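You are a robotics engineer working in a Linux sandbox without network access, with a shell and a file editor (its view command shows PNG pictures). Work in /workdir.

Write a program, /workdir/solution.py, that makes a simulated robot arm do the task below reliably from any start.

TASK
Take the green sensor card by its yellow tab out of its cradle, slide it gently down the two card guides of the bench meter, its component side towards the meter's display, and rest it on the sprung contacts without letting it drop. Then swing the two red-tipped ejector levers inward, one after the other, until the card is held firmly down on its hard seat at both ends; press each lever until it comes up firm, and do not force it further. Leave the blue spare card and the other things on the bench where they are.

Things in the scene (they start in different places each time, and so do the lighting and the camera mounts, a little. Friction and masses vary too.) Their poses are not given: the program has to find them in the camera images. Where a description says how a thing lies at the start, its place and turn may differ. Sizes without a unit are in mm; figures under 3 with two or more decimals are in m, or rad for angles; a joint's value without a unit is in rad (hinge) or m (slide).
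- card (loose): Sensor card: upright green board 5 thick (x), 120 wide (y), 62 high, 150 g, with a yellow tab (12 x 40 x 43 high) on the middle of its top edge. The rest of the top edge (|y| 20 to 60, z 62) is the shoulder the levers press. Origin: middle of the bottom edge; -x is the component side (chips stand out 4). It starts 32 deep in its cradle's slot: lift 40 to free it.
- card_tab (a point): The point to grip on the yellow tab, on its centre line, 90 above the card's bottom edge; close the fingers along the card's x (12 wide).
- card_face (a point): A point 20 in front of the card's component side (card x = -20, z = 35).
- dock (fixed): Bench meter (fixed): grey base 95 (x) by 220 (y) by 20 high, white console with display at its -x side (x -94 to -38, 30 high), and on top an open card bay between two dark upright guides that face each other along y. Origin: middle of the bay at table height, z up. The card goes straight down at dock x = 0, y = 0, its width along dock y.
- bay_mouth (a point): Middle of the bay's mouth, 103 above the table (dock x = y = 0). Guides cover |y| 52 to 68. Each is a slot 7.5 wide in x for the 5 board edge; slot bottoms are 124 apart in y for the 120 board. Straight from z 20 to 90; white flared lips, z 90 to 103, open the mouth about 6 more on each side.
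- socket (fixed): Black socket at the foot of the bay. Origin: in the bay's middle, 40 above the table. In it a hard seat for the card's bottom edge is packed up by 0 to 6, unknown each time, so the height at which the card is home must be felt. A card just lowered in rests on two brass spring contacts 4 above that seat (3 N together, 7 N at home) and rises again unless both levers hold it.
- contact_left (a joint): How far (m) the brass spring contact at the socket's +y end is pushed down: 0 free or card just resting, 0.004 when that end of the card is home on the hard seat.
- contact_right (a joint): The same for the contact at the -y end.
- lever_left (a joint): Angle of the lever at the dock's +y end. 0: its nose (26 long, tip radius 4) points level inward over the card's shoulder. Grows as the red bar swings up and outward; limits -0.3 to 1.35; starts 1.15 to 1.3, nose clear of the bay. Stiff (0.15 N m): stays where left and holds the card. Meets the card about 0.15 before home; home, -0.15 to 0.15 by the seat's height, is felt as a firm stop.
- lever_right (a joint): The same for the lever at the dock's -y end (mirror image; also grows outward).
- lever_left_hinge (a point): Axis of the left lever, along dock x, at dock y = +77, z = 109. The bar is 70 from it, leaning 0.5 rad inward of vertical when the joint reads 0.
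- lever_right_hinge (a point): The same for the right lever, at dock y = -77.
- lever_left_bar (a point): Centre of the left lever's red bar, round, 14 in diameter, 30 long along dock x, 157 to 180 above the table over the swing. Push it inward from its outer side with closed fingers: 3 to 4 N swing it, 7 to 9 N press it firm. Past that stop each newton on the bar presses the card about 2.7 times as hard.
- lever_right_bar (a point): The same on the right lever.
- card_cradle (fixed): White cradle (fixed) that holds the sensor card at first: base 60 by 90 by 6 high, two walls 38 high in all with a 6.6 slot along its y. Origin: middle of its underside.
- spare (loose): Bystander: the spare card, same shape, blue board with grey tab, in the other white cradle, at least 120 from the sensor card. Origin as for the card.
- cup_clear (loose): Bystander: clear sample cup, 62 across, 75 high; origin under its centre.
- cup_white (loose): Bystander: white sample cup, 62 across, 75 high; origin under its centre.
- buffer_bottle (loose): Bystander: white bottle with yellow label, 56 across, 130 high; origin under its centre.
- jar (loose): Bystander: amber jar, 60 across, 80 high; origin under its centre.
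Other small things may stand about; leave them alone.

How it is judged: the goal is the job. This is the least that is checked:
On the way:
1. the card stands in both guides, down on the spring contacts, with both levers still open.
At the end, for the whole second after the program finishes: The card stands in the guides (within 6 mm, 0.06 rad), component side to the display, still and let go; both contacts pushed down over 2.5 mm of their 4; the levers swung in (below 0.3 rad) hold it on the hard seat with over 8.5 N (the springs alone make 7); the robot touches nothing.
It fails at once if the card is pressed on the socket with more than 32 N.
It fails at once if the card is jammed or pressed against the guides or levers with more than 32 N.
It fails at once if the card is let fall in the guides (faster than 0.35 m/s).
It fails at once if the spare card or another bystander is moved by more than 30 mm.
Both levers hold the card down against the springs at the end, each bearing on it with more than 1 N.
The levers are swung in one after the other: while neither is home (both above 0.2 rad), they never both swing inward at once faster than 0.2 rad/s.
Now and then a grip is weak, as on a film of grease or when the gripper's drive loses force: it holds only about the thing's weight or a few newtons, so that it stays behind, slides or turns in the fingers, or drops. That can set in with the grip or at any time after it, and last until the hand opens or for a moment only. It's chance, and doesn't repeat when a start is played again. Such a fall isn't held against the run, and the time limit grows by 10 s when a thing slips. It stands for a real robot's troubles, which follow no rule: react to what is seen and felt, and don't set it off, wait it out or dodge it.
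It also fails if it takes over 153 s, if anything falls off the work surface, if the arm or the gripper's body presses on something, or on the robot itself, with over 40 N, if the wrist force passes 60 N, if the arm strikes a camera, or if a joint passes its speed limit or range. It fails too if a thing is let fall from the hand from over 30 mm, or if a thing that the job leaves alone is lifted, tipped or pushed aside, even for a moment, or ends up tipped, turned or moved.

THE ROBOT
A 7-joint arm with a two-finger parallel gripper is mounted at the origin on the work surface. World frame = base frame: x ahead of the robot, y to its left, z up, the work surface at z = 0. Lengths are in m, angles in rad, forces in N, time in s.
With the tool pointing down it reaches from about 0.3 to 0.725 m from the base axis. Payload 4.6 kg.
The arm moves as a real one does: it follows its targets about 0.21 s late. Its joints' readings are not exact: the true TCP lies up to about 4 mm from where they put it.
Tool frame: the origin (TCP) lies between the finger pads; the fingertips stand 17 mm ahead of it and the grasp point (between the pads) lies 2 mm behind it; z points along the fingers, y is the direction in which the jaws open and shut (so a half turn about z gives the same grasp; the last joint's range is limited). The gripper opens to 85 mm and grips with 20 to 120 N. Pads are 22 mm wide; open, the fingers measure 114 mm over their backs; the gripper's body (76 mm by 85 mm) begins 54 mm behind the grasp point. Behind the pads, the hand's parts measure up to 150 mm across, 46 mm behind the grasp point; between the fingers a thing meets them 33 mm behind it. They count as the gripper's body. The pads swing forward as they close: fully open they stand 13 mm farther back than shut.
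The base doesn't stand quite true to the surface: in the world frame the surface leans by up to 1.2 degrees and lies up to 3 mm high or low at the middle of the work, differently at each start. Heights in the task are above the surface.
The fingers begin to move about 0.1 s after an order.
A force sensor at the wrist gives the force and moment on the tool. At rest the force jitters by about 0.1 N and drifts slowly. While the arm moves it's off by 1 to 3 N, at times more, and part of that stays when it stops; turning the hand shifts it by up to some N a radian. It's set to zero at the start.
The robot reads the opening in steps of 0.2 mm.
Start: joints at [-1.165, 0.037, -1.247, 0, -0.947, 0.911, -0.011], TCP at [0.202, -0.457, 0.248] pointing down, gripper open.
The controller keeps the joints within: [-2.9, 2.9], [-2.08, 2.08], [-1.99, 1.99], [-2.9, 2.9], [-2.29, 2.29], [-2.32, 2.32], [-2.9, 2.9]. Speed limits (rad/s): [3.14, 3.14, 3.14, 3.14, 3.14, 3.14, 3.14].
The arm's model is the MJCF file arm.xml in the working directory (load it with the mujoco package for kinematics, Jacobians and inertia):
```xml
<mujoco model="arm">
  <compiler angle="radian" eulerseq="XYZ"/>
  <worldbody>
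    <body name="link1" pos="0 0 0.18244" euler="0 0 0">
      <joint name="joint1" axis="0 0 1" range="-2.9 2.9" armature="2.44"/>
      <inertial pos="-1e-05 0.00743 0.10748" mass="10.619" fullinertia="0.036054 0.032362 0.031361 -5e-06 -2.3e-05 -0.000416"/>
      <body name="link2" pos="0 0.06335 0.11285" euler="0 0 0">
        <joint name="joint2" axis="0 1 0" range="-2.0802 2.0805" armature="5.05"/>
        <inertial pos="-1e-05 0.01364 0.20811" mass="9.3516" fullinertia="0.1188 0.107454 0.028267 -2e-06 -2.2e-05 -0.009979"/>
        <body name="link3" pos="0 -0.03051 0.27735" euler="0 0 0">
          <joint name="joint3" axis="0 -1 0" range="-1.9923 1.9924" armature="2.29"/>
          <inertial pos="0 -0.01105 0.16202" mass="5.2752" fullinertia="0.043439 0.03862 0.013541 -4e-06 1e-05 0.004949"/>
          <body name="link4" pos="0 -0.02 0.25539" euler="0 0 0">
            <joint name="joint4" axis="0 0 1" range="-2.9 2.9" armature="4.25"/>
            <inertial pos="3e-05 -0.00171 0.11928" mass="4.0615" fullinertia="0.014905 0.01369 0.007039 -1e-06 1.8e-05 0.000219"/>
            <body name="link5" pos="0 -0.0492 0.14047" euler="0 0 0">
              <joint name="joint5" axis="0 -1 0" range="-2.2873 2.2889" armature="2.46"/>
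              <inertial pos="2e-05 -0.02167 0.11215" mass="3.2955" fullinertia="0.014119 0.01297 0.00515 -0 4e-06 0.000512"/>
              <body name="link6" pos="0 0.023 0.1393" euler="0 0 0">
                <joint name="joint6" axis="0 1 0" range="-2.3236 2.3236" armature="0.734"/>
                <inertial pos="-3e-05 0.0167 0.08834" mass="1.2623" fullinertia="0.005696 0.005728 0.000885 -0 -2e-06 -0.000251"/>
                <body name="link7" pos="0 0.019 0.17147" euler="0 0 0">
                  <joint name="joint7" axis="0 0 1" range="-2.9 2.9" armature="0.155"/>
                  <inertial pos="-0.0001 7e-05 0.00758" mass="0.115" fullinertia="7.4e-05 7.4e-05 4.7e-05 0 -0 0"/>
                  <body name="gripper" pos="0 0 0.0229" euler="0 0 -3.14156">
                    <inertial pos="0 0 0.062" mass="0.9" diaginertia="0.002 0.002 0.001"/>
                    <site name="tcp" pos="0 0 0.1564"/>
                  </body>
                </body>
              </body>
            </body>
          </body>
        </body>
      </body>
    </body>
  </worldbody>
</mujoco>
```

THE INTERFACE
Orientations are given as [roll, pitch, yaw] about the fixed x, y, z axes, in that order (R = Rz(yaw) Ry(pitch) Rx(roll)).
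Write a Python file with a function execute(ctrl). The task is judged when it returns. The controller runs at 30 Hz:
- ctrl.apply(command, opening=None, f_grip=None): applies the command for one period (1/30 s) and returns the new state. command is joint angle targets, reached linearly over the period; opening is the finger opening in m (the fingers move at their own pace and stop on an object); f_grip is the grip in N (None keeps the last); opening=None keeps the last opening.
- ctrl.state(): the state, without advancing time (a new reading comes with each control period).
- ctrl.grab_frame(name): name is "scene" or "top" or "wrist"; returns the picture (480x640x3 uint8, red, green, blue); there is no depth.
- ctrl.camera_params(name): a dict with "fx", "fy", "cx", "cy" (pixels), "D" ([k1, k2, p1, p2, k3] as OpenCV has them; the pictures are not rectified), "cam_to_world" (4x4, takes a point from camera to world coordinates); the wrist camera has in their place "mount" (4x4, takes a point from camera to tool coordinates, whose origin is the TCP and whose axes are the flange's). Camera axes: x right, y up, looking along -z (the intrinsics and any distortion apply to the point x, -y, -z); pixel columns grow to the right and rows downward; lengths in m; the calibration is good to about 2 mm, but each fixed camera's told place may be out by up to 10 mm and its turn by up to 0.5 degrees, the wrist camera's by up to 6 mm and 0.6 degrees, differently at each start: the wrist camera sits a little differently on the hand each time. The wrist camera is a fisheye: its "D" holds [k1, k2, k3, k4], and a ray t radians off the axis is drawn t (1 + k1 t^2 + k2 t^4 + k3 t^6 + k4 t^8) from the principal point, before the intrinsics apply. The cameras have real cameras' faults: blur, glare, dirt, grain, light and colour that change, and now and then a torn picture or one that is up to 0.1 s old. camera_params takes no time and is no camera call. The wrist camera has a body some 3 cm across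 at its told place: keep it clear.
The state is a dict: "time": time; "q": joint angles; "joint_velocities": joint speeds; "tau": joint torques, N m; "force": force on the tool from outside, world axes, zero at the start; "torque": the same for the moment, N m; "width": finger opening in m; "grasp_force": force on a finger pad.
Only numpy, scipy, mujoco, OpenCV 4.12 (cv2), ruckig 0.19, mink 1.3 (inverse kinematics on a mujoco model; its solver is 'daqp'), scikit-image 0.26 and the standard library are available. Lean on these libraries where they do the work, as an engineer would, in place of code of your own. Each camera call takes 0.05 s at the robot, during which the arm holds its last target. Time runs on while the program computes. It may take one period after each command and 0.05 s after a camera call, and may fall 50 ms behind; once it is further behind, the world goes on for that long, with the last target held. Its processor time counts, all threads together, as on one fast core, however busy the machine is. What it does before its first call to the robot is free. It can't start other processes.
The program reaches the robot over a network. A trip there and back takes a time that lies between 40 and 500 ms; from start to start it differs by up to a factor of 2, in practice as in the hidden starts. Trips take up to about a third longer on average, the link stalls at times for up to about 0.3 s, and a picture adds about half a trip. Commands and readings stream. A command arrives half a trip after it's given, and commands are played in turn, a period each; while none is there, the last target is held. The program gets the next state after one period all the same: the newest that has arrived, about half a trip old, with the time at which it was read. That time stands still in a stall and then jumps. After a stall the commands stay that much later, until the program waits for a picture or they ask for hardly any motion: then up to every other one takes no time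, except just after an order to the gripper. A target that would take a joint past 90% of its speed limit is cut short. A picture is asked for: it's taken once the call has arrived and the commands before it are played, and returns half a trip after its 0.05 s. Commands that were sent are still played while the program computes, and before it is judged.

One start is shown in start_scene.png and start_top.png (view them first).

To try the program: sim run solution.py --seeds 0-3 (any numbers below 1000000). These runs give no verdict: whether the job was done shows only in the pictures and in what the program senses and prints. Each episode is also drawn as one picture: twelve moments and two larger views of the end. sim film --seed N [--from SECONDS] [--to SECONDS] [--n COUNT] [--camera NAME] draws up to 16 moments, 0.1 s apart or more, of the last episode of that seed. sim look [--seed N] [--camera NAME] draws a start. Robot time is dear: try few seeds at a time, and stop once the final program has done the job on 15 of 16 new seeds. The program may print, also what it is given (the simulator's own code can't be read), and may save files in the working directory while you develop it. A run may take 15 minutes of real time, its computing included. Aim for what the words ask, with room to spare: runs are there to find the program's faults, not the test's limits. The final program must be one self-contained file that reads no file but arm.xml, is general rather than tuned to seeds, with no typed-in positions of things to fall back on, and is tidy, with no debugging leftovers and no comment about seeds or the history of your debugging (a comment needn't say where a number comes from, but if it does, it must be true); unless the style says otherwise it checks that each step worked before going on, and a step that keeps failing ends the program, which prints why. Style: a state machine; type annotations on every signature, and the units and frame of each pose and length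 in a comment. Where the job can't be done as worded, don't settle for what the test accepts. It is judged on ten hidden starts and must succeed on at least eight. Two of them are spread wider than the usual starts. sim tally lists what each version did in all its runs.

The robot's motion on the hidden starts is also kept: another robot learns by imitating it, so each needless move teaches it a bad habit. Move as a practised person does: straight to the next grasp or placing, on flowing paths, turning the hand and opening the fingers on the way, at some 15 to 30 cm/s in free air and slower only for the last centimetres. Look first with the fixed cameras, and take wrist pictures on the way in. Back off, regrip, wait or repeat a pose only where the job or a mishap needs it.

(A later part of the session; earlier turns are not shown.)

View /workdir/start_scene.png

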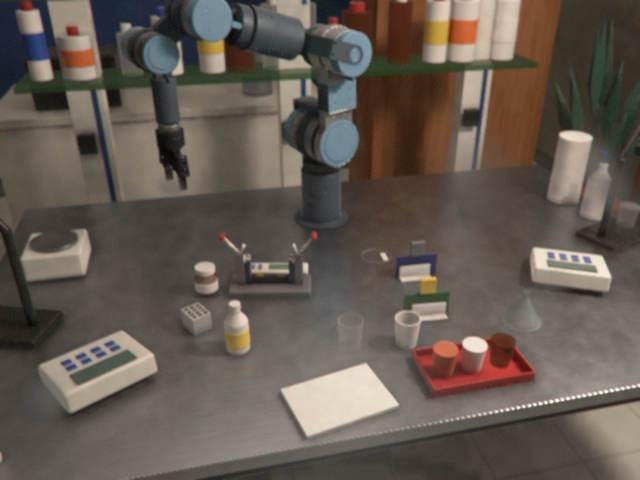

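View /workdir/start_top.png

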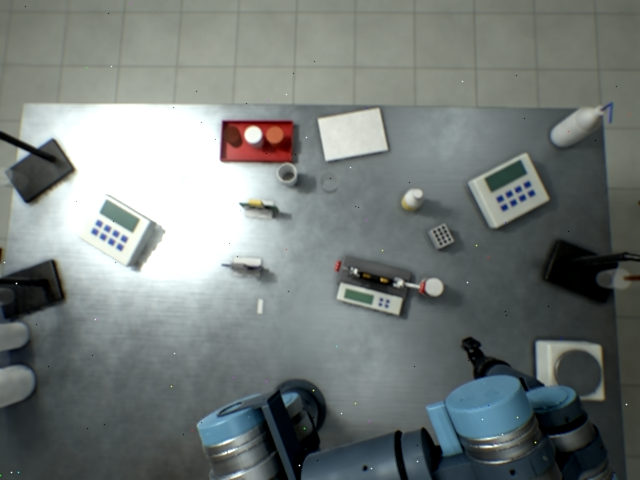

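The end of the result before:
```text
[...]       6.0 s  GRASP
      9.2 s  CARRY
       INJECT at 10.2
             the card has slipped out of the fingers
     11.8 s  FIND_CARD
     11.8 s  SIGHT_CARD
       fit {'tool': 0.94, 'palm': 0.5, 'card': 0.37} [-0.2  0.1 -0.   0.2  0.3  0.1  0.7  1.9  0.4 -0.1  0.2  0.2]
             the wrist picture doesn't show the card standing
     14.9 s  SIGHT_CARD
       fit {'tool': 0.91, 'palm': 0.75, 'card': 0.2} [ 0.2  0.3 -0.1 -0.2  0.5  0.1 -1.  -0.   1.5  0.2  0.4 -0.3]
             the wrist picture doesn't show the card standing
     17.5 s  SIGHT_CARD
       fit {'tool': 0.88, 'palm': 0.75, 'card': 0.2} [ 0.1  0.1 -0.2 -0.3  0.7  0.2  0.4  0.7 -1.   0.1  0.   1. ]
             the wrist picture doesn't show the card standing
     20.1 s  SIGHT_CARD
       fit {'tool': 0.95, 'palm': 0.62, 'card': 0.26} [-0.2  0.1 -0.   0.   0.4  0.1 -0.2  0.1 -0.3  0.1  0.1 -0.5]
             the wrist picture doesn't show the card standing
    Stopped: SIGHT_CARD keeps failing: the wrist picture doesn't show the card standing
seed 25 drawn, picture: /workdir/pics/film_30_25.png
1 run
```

View /workdir/pics/film_30_25.png

```bash
cd /workdir && python lev.py 691192 603255 549279; sim tally | tail -8
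```

View /workdir/m2.png

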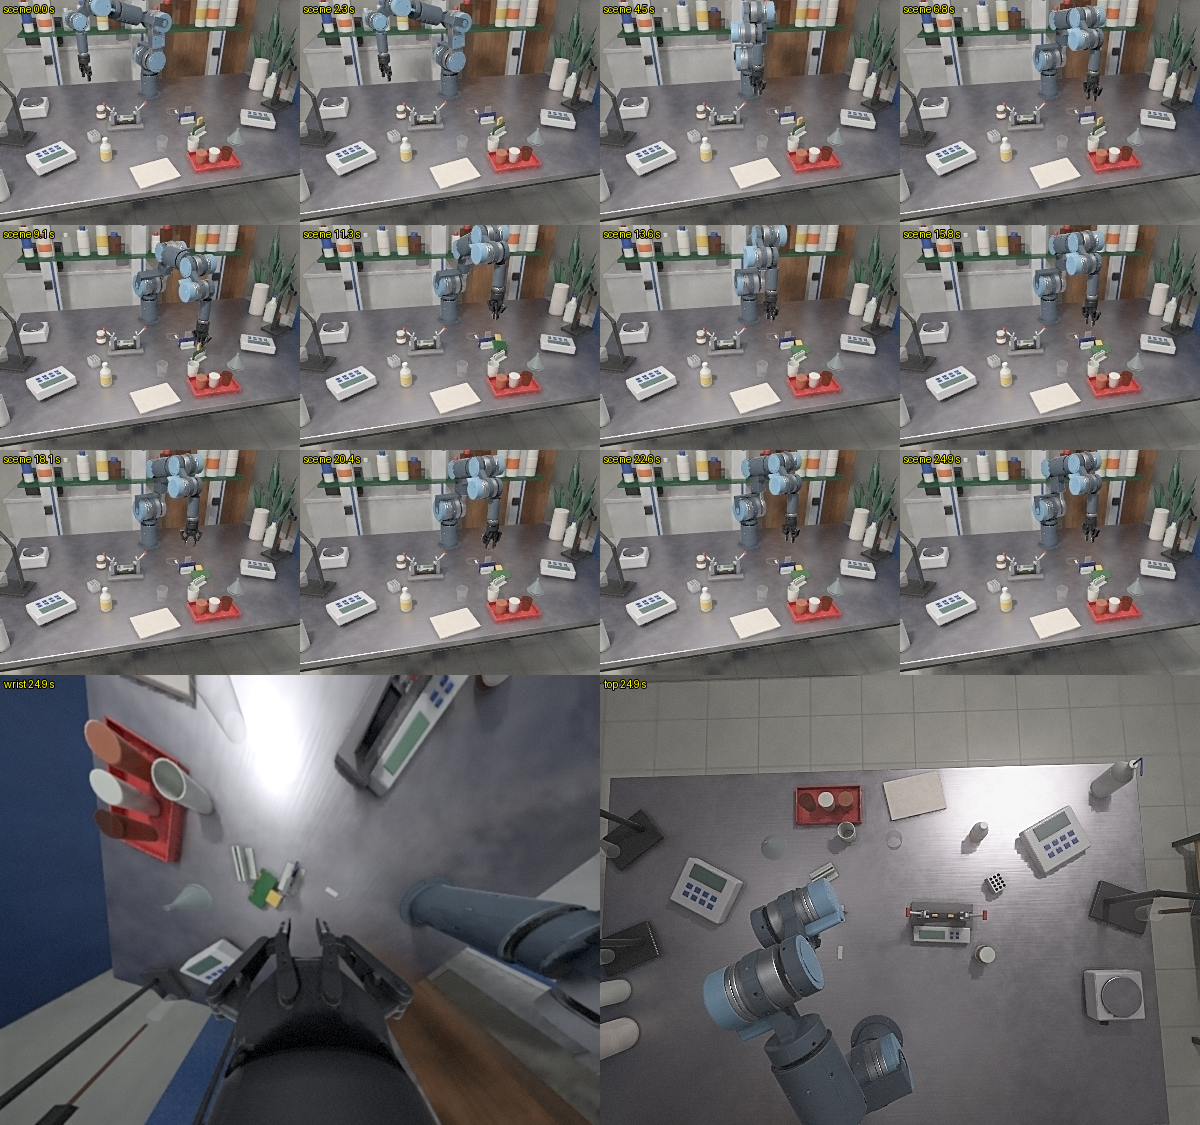

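```text
version 9, dev.py: 4 runs, on seeds 15-16,20,23; peak wrist force 10 N, highest fall 0 mm, largest shift of a thing to be left alone 0 mm
version 10, dev_B.py: 1 runs, on seeds 19; peak wrist force 9 N, highest fall 36 mm, largest shift of a thing to be left alone 0 mm
version 11, dev_C.py: 1 runs, on seeds 21; peak wrist force 9 N, highest fall 10 mm, largest shift of a thing to be left alone 0 mm
version 12, dev_A.py: 1 runs, on seeds 17; peak wrist force 11 N, highest fall 0 mm, largest shift of a thing to be left alone 0 mm
version 13, dev_C.py: 1 runs, on seeds 25; peak wrist force 15 N, highest fall 55 mm, largest shift of a thing to be left alone 1 mm
version 14, dev_B.py: 1 runs, on seeds 24; peak wrist force 16 N, highest fall 56 mm, largest shift of a thing to be left alone 0 mm
version 15, dev_A.py: 1 runs, on seeds 22; peak wrist force 14 N, highest fall 0 mm, largest shift of a thing to be left alone 0 mm
The program as it stands hasn't run.
```

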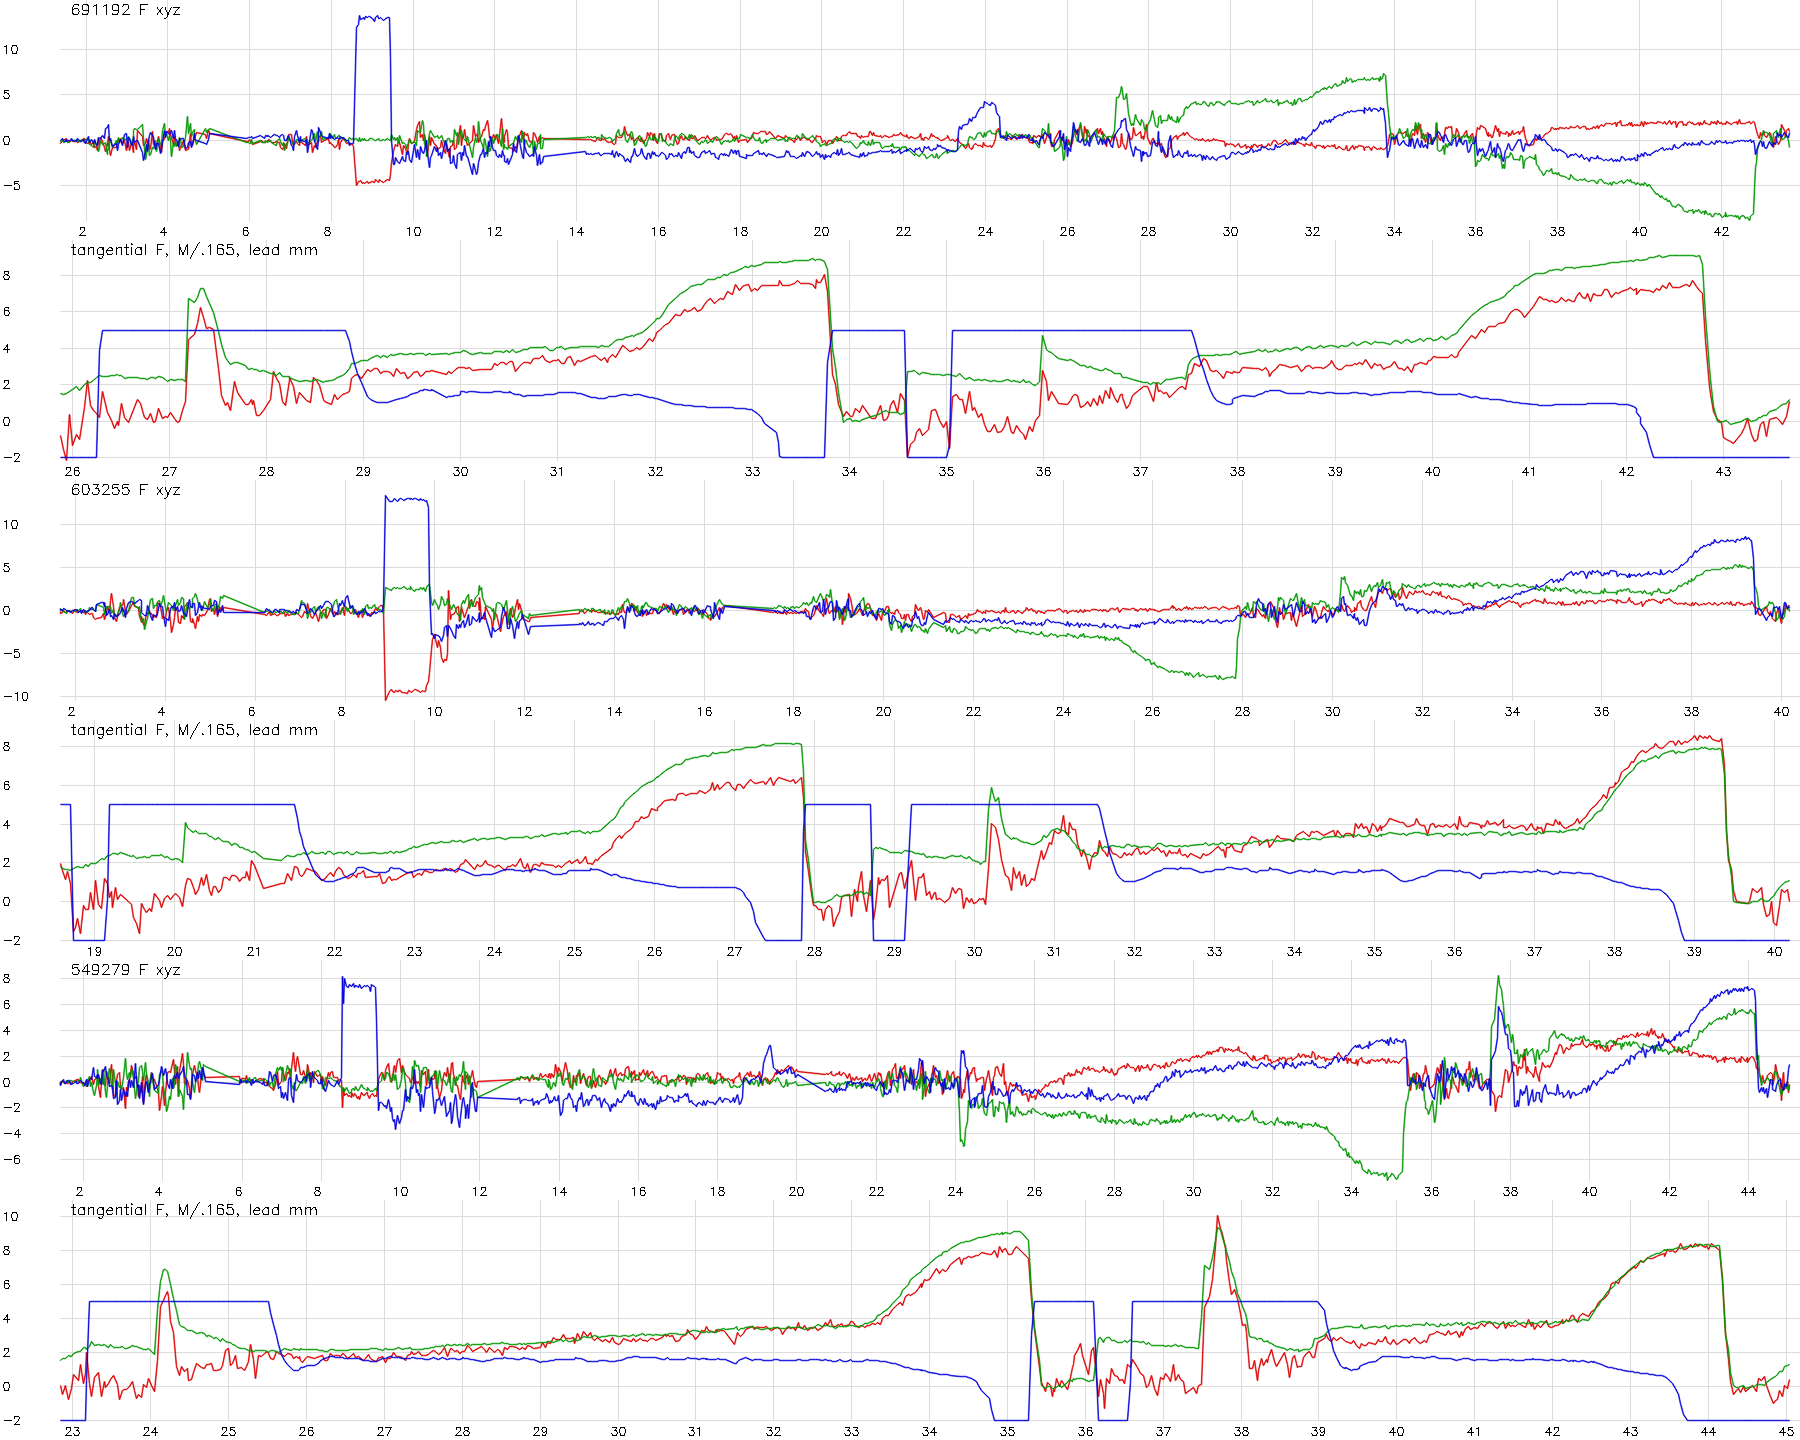

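```bash
cd /workdir && cat > e1.py <<'EOF'
from ed import F
import re
with F('part_job.py') as f:
    f.s = re.sub(r'\n *print\("(grip|rest|lever|angles)".*', '', f.s)
    f.sub('''class State(Enum):
    SURVEY''', '''class State(Enum):
    """The steps of the job, in their usual order."""
    SURVEY''')
    f.sub('''    placed = np.abs(card[:3, 3] - (0, 0, CONTACT_Z - 0.002)) < (0.004, 0.006, 0.012)
''', '''    placed = np.abs(card[:3, 3] - (0, 0, CONTACT_Z - 0.002)) < (0.004, 0.006, 0.012)  # m, dock frame
''')
    f.sub('''    seat = np.clip(rest - 0.004, 0.040, 0.046)
    return float(np.arcsin((seat + 0.062 + NOSE_RADIUS - HINGE_Z) / NOSE_ARM))''', '''    seat = np.clip(rest - SPRING_TRAVEL, *SEAT_RANGE)  # m, dock z
    return float(np.arcsin((seat + SHOULDER_Z + NOSE_RADIUS - HINGE_Z) / NOSE_ARM))''')
    f.sub('''    return bool(fit.support[name] > 0.25 and fit.tint_of(BARS[name]) > 15 and abs(bar[1]) < bar_centre(1, 0.25)[1])''',
          '''    seen = fit.support[name] > 0.25 and fit.tint_of(BARS[name]) > 15
    return bool(seen and abs(bar[1]) < bar_centre(1, 0.25)[1])''')
    f.sub("    READY_OPENING = 0.040  # m\n", "    READY_OPENING = 0.040  # m between the pads on the way to the tab\n")
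    f.sub('''        self.visits: Counter[State] = Counter()
''', '''        self.state = State.SURVEY
        self.visits: Counter[State] = Counter()
''')
    f.sub('''        state = State.SURVEY
        while state is not State.DONE:
            self.visits[state] += 1
            if self.visits[state] > self.VISITS:
                raise Failure(f"{state.name} keeps failing: {self.trouble}")
            print(f"{self.arm.time:5.1f} s  {state.name}")
            state = steps[state]()
''', '''        while self.state is not State.DONE:
            self.visits[self.state] += 1
            if self.visits[self.state] > self.VISITS:
                raise Failure(f"{self.state.name} keeps failing: {self.trouble}")
            print(f"{self.arm.time:5.1f} s  {self.state.name}")
            self.state = steps[self.state]()
''')
    f.meth('new_angle', '''    def sidestep(self) -> float:
        """Sideways step (m) that gives a repeated picture a different view past glare and dirt."""
        return (0.0, 0.02, -0.02)[(self.visits[self.state] - 1) % 3]
''')
    f.sub('''        beside = self.card @ pose((side * (0.075 + self.new_angle(State.SIGHT_CARD)), 0, 0)) @ self.tab_grip()
        lookout = drawn_in(lifted(beside, self.LOOKOUT_Z - beside[2, 3]))
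''', '''        aside = side * (0.075 + self.sidestep())  # m, card x
        beside = self.card @ pose((aside, 0, 0)) @ self.tab_grip()  # tool pose, world frame
        lookout = drawn_in(lifted(beside, self.LOOKOUT_Z - beside[2, 3]))  # tool pose, world frame
''')
    f.sub('''        guess = search_near(view, CARD_SPOTS, self.card, 0.5)
''', '''        guess = lifted(search_near(view, CARD_SPOTS, self.card, 0.5), CRADLE_FLOOR)  # card pose, world frame
''')
    f.sub('Body("world", lifted(guess, 0.006), spread_of', 'Body("world", guess, spread_of')
    f.sub('''        fit = OutlineFit(view, bodies, CARD_PARTS + CRADLE_PARTS + hand_parts(arm.opening) + hand_marks(arm.opening))
''', '''        hand = hand_parts(arm.opening) + hand_marks(arm.opening)
        fit = OutlineFit(view, bodies, CARD_PARTS + CRADLE_PARTS + hand)
''')
    f.sub('''        above, near, grip = (self.card''', '''        # Tool poses, world frame, at heights (m) above the grip.
        above, near, grip = (self.card''')
    f.sub('''        start, end = self.arm.target, drawn_in(self.in_bay(self.SIGHT_HEIGHT))
        free = self.card @ pose((0, 0, 0.04)) @ self.tab_grip()
''', '''        start, end = self.arm.target, drawn_in(self.in_bay(self.SIGHT_HEIGHT))  # tool poses, world frame
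        free = self.card @ pose((0, 0, 0.04)) @ self.tab_grip()  # tool pose, world frame, with the card clear
''')
    f.sub('''        seen = search_grip(view, self.camera(view).guess, self.held)
        change = np.linalg.solve(self.held, seen)
''', '''        seen = search_grip(view, self.camera(view).guess, self.held)  # card pose, tool frame
        change = np.linalg.solve(self.held, seen)  # card frame
''')
    f.sub('''            aside = self.dock[:3, 0] * self.new_angle(State.SIGHT_BAY)
''', '''            aside = self.dock[:3, 0] * self.sidestep()  # m, world frame
''')
    f.sub('''        fit = OutlineFit(view, {"eye": self.camera(view), "card": self.held_card(view), **dock_bodies(dock, LEVER_OPEN)},
                         EDGE_ON_CARD_PARTS + DOCK_PARTS + hand_parts(arm.opening))
''', '''        bodies = {"eye": self.camera(view), "card": self.held_card(view), **dock_bodies(dock, LEVER_OPEN)}
        fit = OutlineFit(view, bodies, EDGE_ON_CARD_PARTS + DOCK_PARTS + hand_parts(arm.opening))
''')
    f.sub('''        lowest, highest = self.REST_RANGE
''', '''        lowest, highest = self.REST_RANGE  # m, dock z
''')
    f.sub('''        legs = [Leg(self.in_bay(z), speed) for z, speed in ((0.150, 0.1), (0.108, 0.04), (0.090, 0.02), (0.080, 0.01))]
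        entered = self.go(legs, 0.4, wrong, halt=False)
''', '''        entry = ((0.150, 0.1), (0.108, 0.04), (0.090, 0.02), (0.080, 0.01))  # dock z (m), speed to it (m/s)
        entered = self.go([Leg(self.in_bay(z), speed) for z, speed in entry], 0.4, wrong, halt=False)
''')
    f.sub("height > lowest - 0.004 and", "height > lowest - SPRING_TRAVEL and")
    f.sub('''            felt = self.card_height(arm.tool)
            allowed = np.clip(felt - (highest - 0.006), 0.0034, 0.0065)
''', '''            felt = self.card_height(arm.tool)  # m, dock z
            allowed = np.clip(felt - (highest - 0.006), 0.0034, 0.0065)  # m
''')
    f.sub("* (1, 1, 0)\n", "* (1, 1, 0)  # N, dock frame\n")
    f.sub('''        touched, supported = arm.tool, borne()
''', '''        touched, supported = arm.tool, borne()  # tool pose, world frame; whether the card met something
''')
    f.sub("        self.feel_from = home_angle(np.inf if self.slipped else self.rest) + 0.12\n",
          "        self.feel_from = home_angle(HIGHEST_REST if self.slipped else self.rest) + 0.12\n")
    f.sub("home_angle(np.inf)", "home_angle(HIGHEST_REST)")
    f.sub('''        lean = np.interp(angle, (0.35, 1.3), (0.38, -0.15))
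        overlap = np.interp(angle, (-0.2, 0.35, 0.8, 1.3), (0.0065, 0.0095, 0.012, 0.019))
        bar = self.dock @ pose(bar_centre(side, angle), (side * lean, 0, 0)) @ pose(turn=(0, sway, 0))
        fingers = pose((0, side * (BAR_RADIUS + PAD_HALF_WIDTH + gap), FINGERTIP_Z - overlap))
''', '''        lean = np.interp(angle, (0.35, 1.3), (self.PRESS_LEAN, -0.15))  # rad
        overlap = np.interp(angle, (-0.2, 0.35, 0.8, 1.3), (0.0065, 0.0095, 0.012, 0.019))  # m, tips past the bar
        bar = self.dock @ pose(bar_centre(side, angle), (side * lean, 0, 0)) @ pose(turn=(0, sway, 0))  # world frame
        fingers = pose((0, side * (BAR_RADIUS + PAD_HALF_WIDTH + gap), FINGERTIP_Z - overlap))  # bar frame
''')
    f.sub("np.array([0, side * np.cos(0.38), np.sin(0.38)])", "np.array([0, side * np.cos(self.PRESS_LEAN), np.sin(self.PRESS_LEAN)])")
    f.sub("    FIRM = 7.8  # N on a bar\n", "    PRESS_LEAN = 0.38  # rad by which the hand leans inward while it presses a bar\n    FIRM = 7.8  # N on a bar\n")
    f.sub('''        # The hand sways only as far as it must for the arm to reach both ends of the swing.
        sway = min(sorted(np.linspace(-0.5, 0.5, 21), key=abs),
                   key=lambda sway: sum(overreach(lifted(self.pusher(side, end, sway, 0.012), 0.06)) for end in (1.3, 0)))
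        outside = self.pusher(side, 1.3, sway, 0.012)
''', '''        sway = self.least_sway(side)  # rad
        outside = self.pusher(side, 1.3, sway, 0.012)  # tool pose, world frame, clear of the most open lever
''')
    f.sub('''    def effort(self''', '''    def least_sway(self, side: int) -> float:
        """The smallest sway (rad, see `pusher`) with which the arm reaches both ends of a lever's swing."""
        def strain(sway: float) -> float:
            """Overreach (m) above both ends."""
            return sum(overreach(lifted(self.pusher(side, angle, sway, 0.012), 0.06)) for angle in (1.3, 0))
        return min(sorted(np.linspace(-0.5, 0.5, 21), key=abs), key=strain)

    def effort(self''')
    f.sub('''            lead = arm.lead @ self.dock[:3, :3] @ (0, -side * np.cos(angle - BAR_LEAN), np.sin(angle - BAR_LEAN))
''', '''            inward = (0, -side * np.cos(angle - BAR_LEAN), np.sin(angle - BAR_LEAN))  # dock frame
            lead = arm.lead @ self.dock[:3, :3] @ inward  # m
''')
    f.sub("/ self.STOP_STIFFNESS + self.ARM_GIVE\n", "/ self.STOP_STIFFNESS + self.ARM_GIVE  # m\n")
    f.sub("        clear = self.pusher(side, angle, sway, 0.006)\n", "        clear = self.pusher(side, angle, sway, 0.006)  # tool pose, world frame\n")
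    f.sub('''        self.go([Leg(drawn_in(self.dock @ pose((0, 0.06 * self.facing, 0.25)) @ hand_down(self.facing)), BRISK)])
''', '''        lookout = pose((self.sidestep(), 0.06 * self.facing, 0.25)) @ hand_down(self.facing)  # tool, dock frame
        self.go([Leg(drawn_in(self.dock @ lookout), BRISK)])
''')
    f.sub('''        self.levers = [side for side in (-self.facing, self.facing) if side not in self.firm or not swung_in(fit, side)]
''', '''        self.levers = [side for side in (-self.facing, self.facing)
                       if side not in self.firm or not swung_in(fit, side)]
''')
    f.meth('find_card', '''    def find_card(self) -> State:
        """After a slip, go on from where the card has come down: its cradle or the bay."""
        arm = self.arm
        here = arm.tool[:2, 3]  # m, world frame
        rise = max(self.LOOKOUT_Z + 0.01 - arm.target[2, 3], 0)  # m
        self.exit = [Leg(lifted(arm.target, rise), BRISK, self.READY_OPENING)]
        if np.linalg.norm(here - self.card[:2, 3]) < np.linalg.norm(here - self.dock[:2, 3]):
            return State.SIGHT_CARD
        if not stands_in_bay(self.look_into_bay(LEVER_OPEN)):
            return self.mishap("the card hasn't come down in the bay", State.FIND_CARD)
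        self.levers, self.feel_from = [-self.facing, self.facing], home_angle(HIGHEST_REST) + 0.1
        return State.SWING_LEVER
''')
    f.sub('''        def cost(facing: int) -> float:
''', '''        def cost(facing: int) -> float:
            """The turn (rad) from the present pose, and much more if joint 7 would near its limit."""
''')
    f.sub("for frame in (self.card, self.dock)]\n", "for frame in (self.card, self.dock)]  # world frame\n")
with F('part_head.py') as f:
    f.sub('''GRIP_HEIGHT = 0.090
''', '''GRIP_HEIGHT = 0.090
SHOULDER_Z = 0.062
''')
    f.sub('''# Dock, dock frame''', '''CRADLE_FLOOR = 0.006  # m above the bench
# Dock, dock frame''')
    f.sub('''CONTACT_Z = 0.047  # top of the spring contacts, give or take 0.003
''', '''SEAT_RANGE = (0.040, 0.046)  # z of the hard seat
SPRING_TRAVEL = 0.004
CONTACT_Z = 0.047  # top of the spring contacts, give or take 0.003
HIGHEST_REST = SEAT_RANGE[1] + SPRING_TRAVEL
''')
    f.sub('''x right, y down, z ahead.
''', '''x right, y down, z ahead. Heights passed to `lifted` are in m along world z.
''')
with F('part_fit.py') as f:
    pass
EOF
python e1.py && sh mk.sh && awk 'length>120{print FILENAME": "FNR": "length}' solution.py; cat > chk.py <<'EOF'
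import ast,re
s=open('solution.py').read(); t=ast.parse(s)
for n in ast.walk(t):
    if isinstance(n,ast.FunctionDef):
        if n.returns is None or any(a.annotation is None and a.arg!='self' for a in n.args.args+([n.args.vararg] if n.args.vararg else [])): print('unannotated',n.name)
        if not ast.get_docstring(n): print('nodoc',n.name,n.lineno)
names=set()
for n in ast.walk(t):
    if isinstance(n,(ast.FunctionDef,ast.ClassDef)): names.add(n.name)
    if isinstance(n,ast.Name) and isinstance(n.ctx,ast.Store): names.add(n.id)
    if isinstance(n,ast.Attribute) and isinstance(n.ctx,ast.Store): names.add(n.attr)
    if isinstance(n,ast.alias): names.add(n.asname or n.name)
for k in names:
    if len(re.findall(r'\b'+re.escape(k)+r'\b',s))<2: print('unused',k)
EOF
python chk.py; grep -n "print(" solution.py; sed -n '/^# -* the job/,$p' solution.py
```

```text
nodoc __init__ 588
nodoc __init__ 733
unused annotations
unused execute
762:            print(f"{self.arm.time:5.1f} s  {self.state.name}")
768:        print(f"         {trouble}")
887:        print("         the card has moved in the fingers")
1064:        print(f"Stopped: {failure}")
1066:        print("The card is on its seat under both levers.")
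# ---------------------------------------------------------------------------------- the job

class State(Enum):
    """The steps of the job, in their usual order."""
    SURVEY = auto()  # find meter and card with the fixed cameras
    SIGHT_CARD = auto()  # measure the card with the wrist camera, on the way to it
    GRASP = auto()
    CARRY = auto()
    SIGHT_BAY = auto()  # measure the bay and the held card in one wrist picture
    LOWER = auto()
    RELEASE = auto()
    SWING_LEVER = auto()
    INSPECT = auto()
    FIND_CARD = auto()  # the card has left the hand
    DONE = auto()


def lifted(frame: Array, height: float) -> Array:
    """A pose (world frame) raised by a height (m)."""
    return pose((0, 0, height)) @ frame


def hand_down(facing: int) -> Array:
    """Tool pose in the card or dock frame: fingers down, jaws along x, camera towards -y if facing is 1."""
    return pose(turn=(0, 0, -facing * np.pi / 2)) @ pose(turn=(np.pi, 0, 0))


def home_angle(rest: float) -> float:
    """Lever angle (rad) at which a card is home whose bottom edge met the contacts at dock z = rest (m)."""
    seat = np.clip(rest - SPRING_TRAVEL, *SEAT_RANGE)  # m, dock z
    return float(np.arcsin((seat + SHOULDER_Z + NOSE_RADIUS - HINGE_Z) / NOSE_ARM))


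def stands_in_bay(fit: OutlineFit) -> bool:
    """Whether a fit shows the card upright at the foot of the bay."""
    card = fit.refined("card").guess  # dock frame
    tab = fit.tint_of(TAB)
    placed = np.abs(card[:3, 3] - (0, 0, CONTACT_Z - 0.002)) < (0.004, 0.006, 0.012)  # m, dock frame
    return bool(fit.support["card"] > 0.5 and tab > 15 and placed.all() and np.abs(turn_of(card)).max() < 0.06)


def swung_in(fit: OutlineFit, side: int) -> bool:
    """Whether a fit shows a lever's bar over the card; side is +1 for the left lever, -1 for the right."""
    name = "left" if side > 0 else "right"
    bar = carry(fit.refined(name).guess, BARS[name].centre)  # m, dock frame
    seen = fit.support[name] > 0.25 and fit.tint_of(BARS[name]) > 15
    return bool(seen and abs(bar[1]) < bar_centre(1, 0.25)[1])


class Job:
    """The state machine: one method a state, each returning the state to go on with."""

    VISITS = 5  # a state that comes up more often than this ends the program
    READY_OPENING = 0.040  # m between the pads on the way to the tab
    LOOKOUT_Z = 0.205  # m, world z of the TCP for the picture of the card: fingertips above the bars
    CHIPS = 0.42  # chip contrast that a plain face doesn't reach
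    SIGHT_HEIGHT = 0.180  # m, dock z of the card's bottom edge for the picture of the bay
    REST_RANGE = (0.039, 0.055)  # m, dock z at which the card may seem to meet the contacts
    PRESS_LEAN = 0.38  # rad by which the hand leans inward while it presses a bar
    FIRM = 7.8  # N on a bar
    SWING = (2.8, 3.8)  # N on a bar while it pushes the card down against the springs
    STOP_STIFFNESS = 3300.0  # N/m at a bar whose lever is home
    ARM_GIVE = 0.0003  # m by which the TCP stays behind its target while pressing
    YIELD = 0.0002  # m/s for each N that the guides push the card sideways

    def __init__(self, ctrl: Any) -> None:
        self.arm = Arm(ctrl)
        self.dock = np.eye(4)  # world frame
        self.card = np.eye(4)  # world frame, where it was last seen standing
        self.held = np.eye(4)  # the card's pose, tool frame
        self.eye: Body | None = None  # the wrist camera on the hand, as calibrated so far
        self.facing = 1  # see hand_down
        self.rest = CONTACT_Z  # m, dock z of the card's bottom edge on the contacts
        self.levers: list[int] = []  # sides still to be swung in
        self.firm: set[int] = set()  # sides that have come up firm
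        self.feel_from = 0.0  # rad, the lever angle from which the stop is felt for
        self.exit: list[Leg] = []  # the way clear of the last step, with which the next move begins
        self.slipped = False  # whether the card has moved in the fingers
        self.state = State.SURVEY
        self.visits: Counter[State] = Counter()
        self.trouble = ""  # the last thing that went wrong

    def run(self) -> None:
        """Go from state to state until the job is done."""
        steps: dict[State, Callable[[], State]] = {
            State.SURVEY: self.survey, State.SIGHT_CARD: self.sight_card, State.GRASP: self.grasp,
            State.CARRY: self.carry, State.SIGHT_BAY: self.sight_bay, State.LOWER: self.lower,
            State.RELEASE: self.release, State.SWING_LEVER: self.swing_lever, State.INSPECT: self.inspect,
            State.FIND_CARD: self.find_card,
        }
        while self.state is not State.DONE:
            self.visits[self.state] += 1
            if self.visits[self.state] > self.VISITS:
                raise Failure(f"{self.state.name} keeps failing: {self.trouble}")
            print(f"{self.arm.time:5.1f} s  {self.state.name}")
            self.state = steps[self.state]()

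    def mishap(self, trouble: str, state: State) -> State:
        """Report what went wrong and name the state that deals with it."""
        self.trouble = trouble
        print(f"         {trouble}")
        return state

    def go(self, legs: Sequence[Leg], blend: float = 0.6, unless: Callable[[], bool] = lambda: False,
           halt: bool = True) -> bool:
        """Leave the last place by its exit and flow on along the legs (see `Arm.move`)."""
        legs, self.exit = [*self.exit, *legs], []
        return not legs or self.arm.move(legs, blend, unless, halt)

    def camera(self, view: View) -> Body:
        """The wrist camera on the hand, as far as it is known."""
        return self.eye or Body("tool", view.mount, spread_of(0.003, 0.003, 0.002, 0.0035, 0.003, 0.0035))

    def sidestep(self) -> float:
        """Sideways step (m) that gives a repeated picture a different view past glare and dirt."""
        return (0.0, 0.02, -0.02)[(self.visits[self.state] - 1) % 3]

    def card_gone(self) -> bool:
        """Whether the fingers have closed on nothing."""
        return self.arm.opening < TAB_THICKNESS - 0.004

    def tab_grip(self) -> Array:
        """The tool pose, card frame, that puts the grasp point on the tab's grip point."""
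        return pose((0, 0, GRIP_HEIGHT - 0.002)) @ hand_down(self.facing)

    def in_bay(self, height: float) -> Array:
        """Tool pose (world frame) that centres the held card in the bay, its bottom edge at dock z = height (m)."""
        return self.dock @ pose((0, 0, height)) @ np.linalg.inv(self.held)

    def card_height(self, tool: Array) -> float:
        """Dock z (m) of the held card's bottom edge at a tool pose (world frame)."""
        return float(np.linalg.solve(self.dock, tool @ self.held)[2, 3])

    def choose_facing(self) -> None:
        """Of the two ways to hold the tab, take the nearer that keeps joint 7 in range at card and dock."""
        def cost(facing: int) -> float:
            """The turn (rad) from the present pose, and much more if joint 7 would near its limit."""
            tools = [frame @ hand_down(facing) for frame in (self.card, self.dock)]  # world frame
            twists = [hand_angles(tool)[2] - np.arctan2(tool[1, 3], tool[0, 3]) for tool in tools]
            turning = abs(hand_angles(tools[0])[2] - hand_angles(self.arm.target)[2])
            return turning + 100 * max(np.abs(twists).max() - 2.65, 0)
        self.facing = min((1, -1), key=cost)

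    def survey(self) -> State:
        """Find the meter and the card roughly."""
        views = [self.arm.look(name) for name in ("scene", "top")]
        self.dock, dock_score = search_bench(views, DOCK_SPOTS, DOCK_YAWS)
        self.card, card_score = search_bench(views, CARD_SPOTS, CARD_YAWS)
        if min(dock_score, card_score) < 0.5:
            return self.mishap("the fixed cameras don't show both meter and card", State.SURVEY)
        return State.SIGHT_CARD

    def measure_card(self, side: int) -> float | None:
        """Measure the standing card from above its -x or +x side; that face's chip contrast, if it worked."""
        arm = self.arm
        aside = side * (0.075 + self.sidestep())  # m, card x
        beside = self.card @ pose((aside, 0, 0)) @ self.tab_grip()  # tool pose, world frame
        lookout = drawn_in(lifted(beside, self.LOOKOUT_Z - beside[2, 3]))  # tool pose, world frame
        self.go([Leg(lookout, FAST, self.READY_OPENING)], blend=0.8)
        view = arm.look("wrist")
        guess = lifted(search_near(view, CARD_SPOTS, self.card, 0.5), CRADLE_FLOOR)  # card pose, world frame
        bodies = {"eye": self.camera(view), "palm": Body("tool", np.eye(4), spread_of(0, 0, 0, 0, 0, 0)),
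                  "card": Body("world", guess, spread_of(0.01, 0.01, 0.006, 0.01, 0.01, 0.05))}
        hand = hand_parts(arm.opening) + hand_marks(arm.opening)
        fit = OutlineFit(view, bodies, CARD_PARTS + CRADLE_PARTS + hand)
        if fit.support["card"] < 0.6 or fit.tint_of(TAB) < 10 or fit.support["tool"] < 0.5:
            elsewhere, score = search_bench([view], CARD_SPOTS, CARD_YAWS)
            if score > 0.8:
                self.card = elsewhere
            return None
        self.eye, self.card = fit.refined("eye"), fit.poses["card"]
        return chip_contrast(view, fit.poses["eye"], self.card)

    def sight_card(self) -> State:
        """Measure the card on the way to it, and tell its component side."""
        self.choose_facing()
        side = -1 if self.card[:2, 0] @ self.card[:2, 3] > 0 else 1  # the one towards the robot
        near = self.measure_card(side)
        far = 0.0 if near is None or near > self.CHIPS else self.measure_card(-side)
        if near is None or far is None:
            return self.mishap("the wrist picture doesn't show the card standing", State.SIGHT_CARD)
        if (near > far) != (side < 0):
            self.card = self.card @ pose(turn=(0, 0, np.pi))
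        self.choose_facing()
        return State.GRASP

    def grasp(self) -> State:
        """Come down on the tab and close the fingers."""
        arm = self.arm
        # Tool poses, world frame, at heights (m) above the grip.
        above, near, grip = (self.card @ pose((0, 0, height)) @ self.tab_grip() for height in (0.055, 0.015, 0))
        self.go([Leg(above, BRISK), Leg(near, 0.1), Leg(grip, CAREFUL)], blend=0.5)
        arm.step(grip, 0.0)
        closed = arm.hold(2.5, lambda: arm.opening < TAB_THICKNESS + 0.002)
        arm.hold(0.1)
        if not closed or self.card_gone():
            arm.step(grip, self.READY_OPENING)
            self.exit = [Leg(lifted(grip, 0.07), BRISK)]
            return self.mishap("the fingers didn't close on the tab", State.SIGHT_CARD)
        self.held, self.slipped = np.linalg.inv(self.tab_grip()), False
        return State.CARRY

    def carry(self) -> State:
        """Draw the card out of its slot and take it over the lever bars to above the bay."""
        start, end = self.arm.target, drawn_in(self.in_bay(self.SIGHT_HEIGHT))  # tool poses, world frame
        free = self.card @ pose((0, 0, 0.04)) @ self.tab_grip()  # tool pose, world frame, with the card clear
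        legs = [Leg(free, 0.12), Leg(drawn_in(lifted(start, 0.19)), FAST),
                Leg(drawn_in(lifted(end, 0.02)), FAST), Leg(end, BRISK)]
        if not self.go(legs, unless=self.card_gone):
            return self.mishap("the card has slipped out of the fingers", State.FIND_CARD)
        return State.SIGHT_BAY

    def held_card(self, view: View) -> Body:
        """The card in the hand, with a wide spread if a picture shows that it has slid or turned."""
        seen = search_grip(view, self.camera(view).guess, self.held)  # card pose, tool frame
        change = np.linalg.solve(self.held, seen)  # card frame
        if abs(change[2, 3]) < 0.0065 and abs(turn_of(change)[0]) < 0.045:
            return Body("tool", self.held, spread_of(0.0002, 0.001, 0.003, 0.005, 0.001, 0.002))
        self.slipped = True
        print("         the card has moved in the fingers")
        return Body("tool", seen, spread_of(0.0002, 0.002, 0.003, 0.02, 0.001, 0.002))

    def sight_bay(self) -> State:
        """Measure the bay, and how the card hangs in the hand."""
        arm = self.arm
        if self.exit or self.visits[State.SIGHT_BAY] > 1:
            aside = self.dock[:3, 0] * self.sidestep()  # m, world frame
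            self.go([Leg(drawn_in(pose(aside) @ self.in_bay(self.SIGHT_HEIGHT)), BRISK)])
        view = arm.look("wrist")
        dock = Body("world", search_near(view, DOCK_SPOTS, self.dock, 0.25),
                    spread_of(0.01, 0.01, 0.006, 0.01, 0.01, 0.05))
        bodies = {"eye": self.camera(view), "card": self.held_card(view), **dock_bodies(dock, LEVER_OPEN)}
        fit = OutlineFit(view, bodies, EDGE_ON_CARD_PARTS + DOCK_PARTS + hand_parts(arm.opening))
        if self.card_gone() or fit.tint_of(TAB) < 8:
            return self.mishap("the card is no longer in the fingers", State.FIND_CARD)
        if fit.support["dock"] < 0.7 or fit.support["card"] < 0.35:
            elsewhere, score = search_bench([view], DOCK_SPOTS, DOCK_YAWS)
            if score > 0.5:
                self.dock = elsewhere
            return self.mishap("the wrist picture doesn't show the bay and card clearly", State.SIGHT_BAY)
        self.dock, self.held = fit.poses["dock"], fit.refined("card").guess
        return State.LOWER

    def lower(self) -> State:
        """Slide the card down the guides, yielding sideways, until the contacts bear it."""
        arm, first = self.arm, len(self.arm.forces) - 1
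        lowest, highest = self.REST_RANGE  # m, dock z

        def load() -> Array:
            """Force on the card (N, dock frame) beyond what was usual on the way down."""
            return (arm.force - np.median(arm.forces[first:], axis=0)) @ self.dock[:3, :3]

        def borne() -> bool:
            """Whether more holds the card up than rubbing on the guides explains."""
            return load()[2] > 2.2 + 0.5 * np.hypot(*load()[:2])

        def wrong() -> bool:
            """Whether the card is lost or caught."""
            return self.card_gone() or load()[2] > 7 or np.linalg.norm(load()) > 12

        entry = ((0.150, 0.1), (0.108, 0.04), (0.090, 0.02), (0.080, 0.01))  # dock z (m), speed to it (m/s)
        entered = self.go([Leg(self.in_bay(z), speed) for z, speed in entry], 0.4, wrong, halt=False)
        height = self.card_height(arm.target)  # m, dock z
        while entered and height > lowest - SPRING_TRAVEL and not (borne() or wrong()):
            # Travel not yet felt must fit into the springs' 4 mm, or little more where they aren't expected.
            felt = self.card_height(arm.tool)  # m, dock z
            allowed = np.clip(felt - (highest - 0.006), 0.0034, 0.0065)  # m
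            height -= np.clip(0.4 * (allowed - (felt - height)), 0, 1.6 * allowed * PERIOD)
            sideways = (load() - np.clip(load(), -0.8, 0.8)) * (1, 1, 0)  # N, dock frame
            self.dock = self.dock @ pose(self.YIELD * PERIOD * sideways)
            arm.step(self.in_bay(height))
        if self.card_gone():
            return self.mishap("the card has slipped out of the fingers", State.FIND_CARD)

        touched, supported = arm.tool, borne()  # tool pose, world frame; whether the card met something
        self.go([Leg(lifted(arm.target, self.card_height(touched) - height), 0.02)], blend=0.2)
        if supported and highest < self.card_height(touched) < highest + 0.035:
            self.held = self.held_card(arm.look("wrist")).guess  # it may have slid down in the fingers
        self.rest = self.card_height(touched)
        if not (supported and lowest < self.rest < highest):
            self.exit = [Leg(lifted(arm.target, max(0.145 - self.rest, 0)), CAREFUL)]
            return self.mishap("the card didn't come to rest at the height of the contacts", State.SIGHT_BAY)
        return State.RELEASE

    def release(self) -> State:
        """Let go of the card."""
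        arm = self.arm
        arm.step(arm.target, 0.030)
        if not arm.hold(2.0, lambda: arm.opening > TAB_THICKNESS + 0.003):
            return self.mishap("the fingers don't open", State.RELEASE)
        self.exit = [Leg(lifted(arm.target, 0.08), BRISK)]
        self.levers = [-self.facing, self.facing]
        self.feel_from = home_angle(HIGHEST_REST if self.slipped else self.rest) + 0.12
        return State.SWING_LEVER

    def pusher(self, side: int, angle: float, sway: float, gap: float = 0.0) -> Array:
        """Tool pose (world frame) with the shut fingers `gap` m outside a bar at a lever angle (rad).

        The hand leans with the lever: outward at first, so that the pads don't jam on the bar, and inward
        at the end, to keep the fingertips off the stem. The fingers rise along the bar, at first faster
        than it rolls, so that friction helps the swing. `sway` (rad) tips the hand along the bar.
        """
        lean = np.interp(angle, (0.35, 1.3), (self.PRESS_LEAN, -0.15))  # rad
        overlap = np.interp(angle, (-0.2, 0.35, 0.8, 1.3), (0.0065, 0.0095, 0.012, 0.019))  # m, tips past the bar
        bar = self.dock @ pose(bar_centre(side, angle), (side * lean, 0, 0)) @ pose(turn=(0, sway, 0))  # world frame
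        fingers = pose((0, side * (BAR_RADIUS + PAD_HALF_WIDTH + gap), FINGERTIP_Z - overlap))  # bar frame
        return bar @ fingers @ hand_down(self.facing)

    def least_sway(self, side: int) -> float:
        """The smallest sway (rad, see `pusher`) with which the arm reaches both ends of a lever's swing."""
        def strain(sway: float) -> float:
            """Overreach (m) above both ends."""
            return sum(overreach(lifted(self.pusher(side, angle, sway, 0.012), 0.06)) for angle in (1.3, 0))
        return min(sorted(np.linspace(-0.5, 0.5, 21), key=abs), key=strain)

    def effort(self, side: int, angle: float) -> float:
        """The fingers' inward moment on a lever at an angle (rad), as a force (N) square to its bar's arm."""
        touch = bar_centre(side, angle) - (0, side * HINGE_Y, HINGE_Z)  # m from the hinge, dock axes
        touch += BAR_RADIUS * np.array([0, side * np.cos(self.PRESS_LEAN), np.sin(self.PRESS_LEAN)])
        return float(side * np.cross(touch, -self.arm.force @ self.dock[:3, :3])[0] / BAR_ARM)

    def swing_lever(self) -> State:
        """Swing the next lever in and press it until it comes up firm."""
        arm, side, angle = self.arm, self.levers.pop(0), self.feel_from
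        sway = self.least_sway(side)  # rad
        outside = self.pusher(side, 1.3, sway, 0.012)  # tool pose, world frame, clear of the most open lever
        approach = [Leg(lifted(outside, 0.06), FAST, 0.0), Leg(outside, 0.12)]
        swing = [Leg(self.pusher(side, passing, sway), 0.025 if passing < angle + 0.1 else CAREFUL)
                 for passing in np.linspace(1.3, angle, 24)]
        self.go(approach + swing, blend=0.45)

        efforts: list[float] = []  # N
        missing = self.FIRM  # N
        while missing > 0.7 and angle > -0.3:
            inward = (0, -side * np.cos(angle - BAR_LEAN), np.sin(angle - BAR_LEAN))  # dock frame
            lead = arm.lead @ self.dock[:3, :3] @ inward  # m
            if efforts or lead < 0.006:
                efforts.append(self.effort(side, angle))
                # A steady force outside the range that swings a lever is the sensor's drift.
                steady = np.median(efforts)
                drift = np.clip(steady - np.clip(steady, *self.SWING), -1.5, 1.5)
                missing = self.FIRM - (efforts[-1] - drift)
            # Travel not yet felt is kept to what would make up the missing force if the stop began now.
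            allowed = min(missing, self.FIRM - self.SWING[0]) / self.STOP_STIFFNESS + self.ARM_GIVE  # m
            angle -= np.clip(allowed - lead, 0.0003 * PERIOD, 0.003 * PERIOD) / BAR_ARM
            arm.step(self.pusher(side, angle, sway))
        arm.hold(0.1)
        clear = self.pusher(side, angle, sway, 0.006)  # tool pose, world frame
        self.exit = [Leg(clear, 0.03), Leg(lifted(clear, 0.04), BRISK)]
        if missing > 0.7:
            return self.mishap("the lever met no firm stop", State.INSPECT)
        self.feel_from = angle + 0.1
        self.firm.add(side)
        return State.SWING_LEVER if self.levers else State.INSPECT

    def look_into_bay(self, lever_angle: float) -> OutlineFit:
        """Draw back above the bay and fit the card in it and the levers, expected near an angle (rad)."""
        lookout = pose((self.sidestep(), 0.06 * self.facing, 0.25)) @ hand_down(self.facing)  # tool, dock frame
        self.go([Leg(drawn_in(self.dock @ lookout), BRISK)])
        view = self.arm.look("wrist")
        dock = Body("world", self.dock, spread_of(0.002, 0.002, 0.002, 0.005, 0.005, 0.005))
        card = Body("dock", pose((0, 0, CONTACT_Z - 0.002)), spread_of(0.001, 0.002, 0.004, 0.015, 0.015, 0.01))
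        return OutlineFit(view, {"eye": self.camera(view), **dock_bodies(dock, lever_angle), "card": card},
                          EDGE_ON_CARD_PARTS + DOCK_PARTS + hand_parts(self.arm.opening))

    def inspect(self) -> State:
        """See that the card stands in the bay under both levers."""
        fit = self.look_into_bay(0.0)
        if not stands_in_bay(fit):
            return self.mishap("the card isn't seen standing in the bay", State.INSPECT)
        self.levers = [side for side in (-self.facing, self.facing)
                       if side not in self.firm or not swung_in(fit, side)]
        if self.levers:
            self.feel_from = home_angle(HIGHEST_REST) + 0.1
            return self.mishap("a lever isn't home", State.SWING_LEVER)
        return State.DONE

    def find_card(self) -> State:
        """After a slip, go on from where the card has come down: its cradle or the bay."""
        arm = self.arm
        here = arm.tool[:2, 3]  # m, world frame
        rise = max(self.LOOKOUT_Z + 0.01 - arm.target[2, 3], 0)  # m
        self.exit = [Leg(lifted(arm.target, rise), BRISK, self.READY_OPENING)]
        if np.linalg.norm(here - self.card[:2, 3]) < np.linalg.norm(here - self.dock[:2, 3]):
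            return State.SIGHT_CARD
        if not stands_in_bay(self.look_into_bay(LEVER_OPEN)):
            return self.mishap("the card hasn't come down in the bay", State.FIND_CARD)
        self.levers, self.feel_from = [-self.facing, self.facing], home_angle(HIGHEST_REST) + 0.1
        return State.SWING_LEVER


def execute(ctrl: Any) -> None:
    """Do the job, or print why it can't be done."""
    try:
        Job(ctrl).run()
    except Failure as failure:
        print(f"Stopped: {failure}")
    else:
        print("The card is on its seat under both levers.")
```

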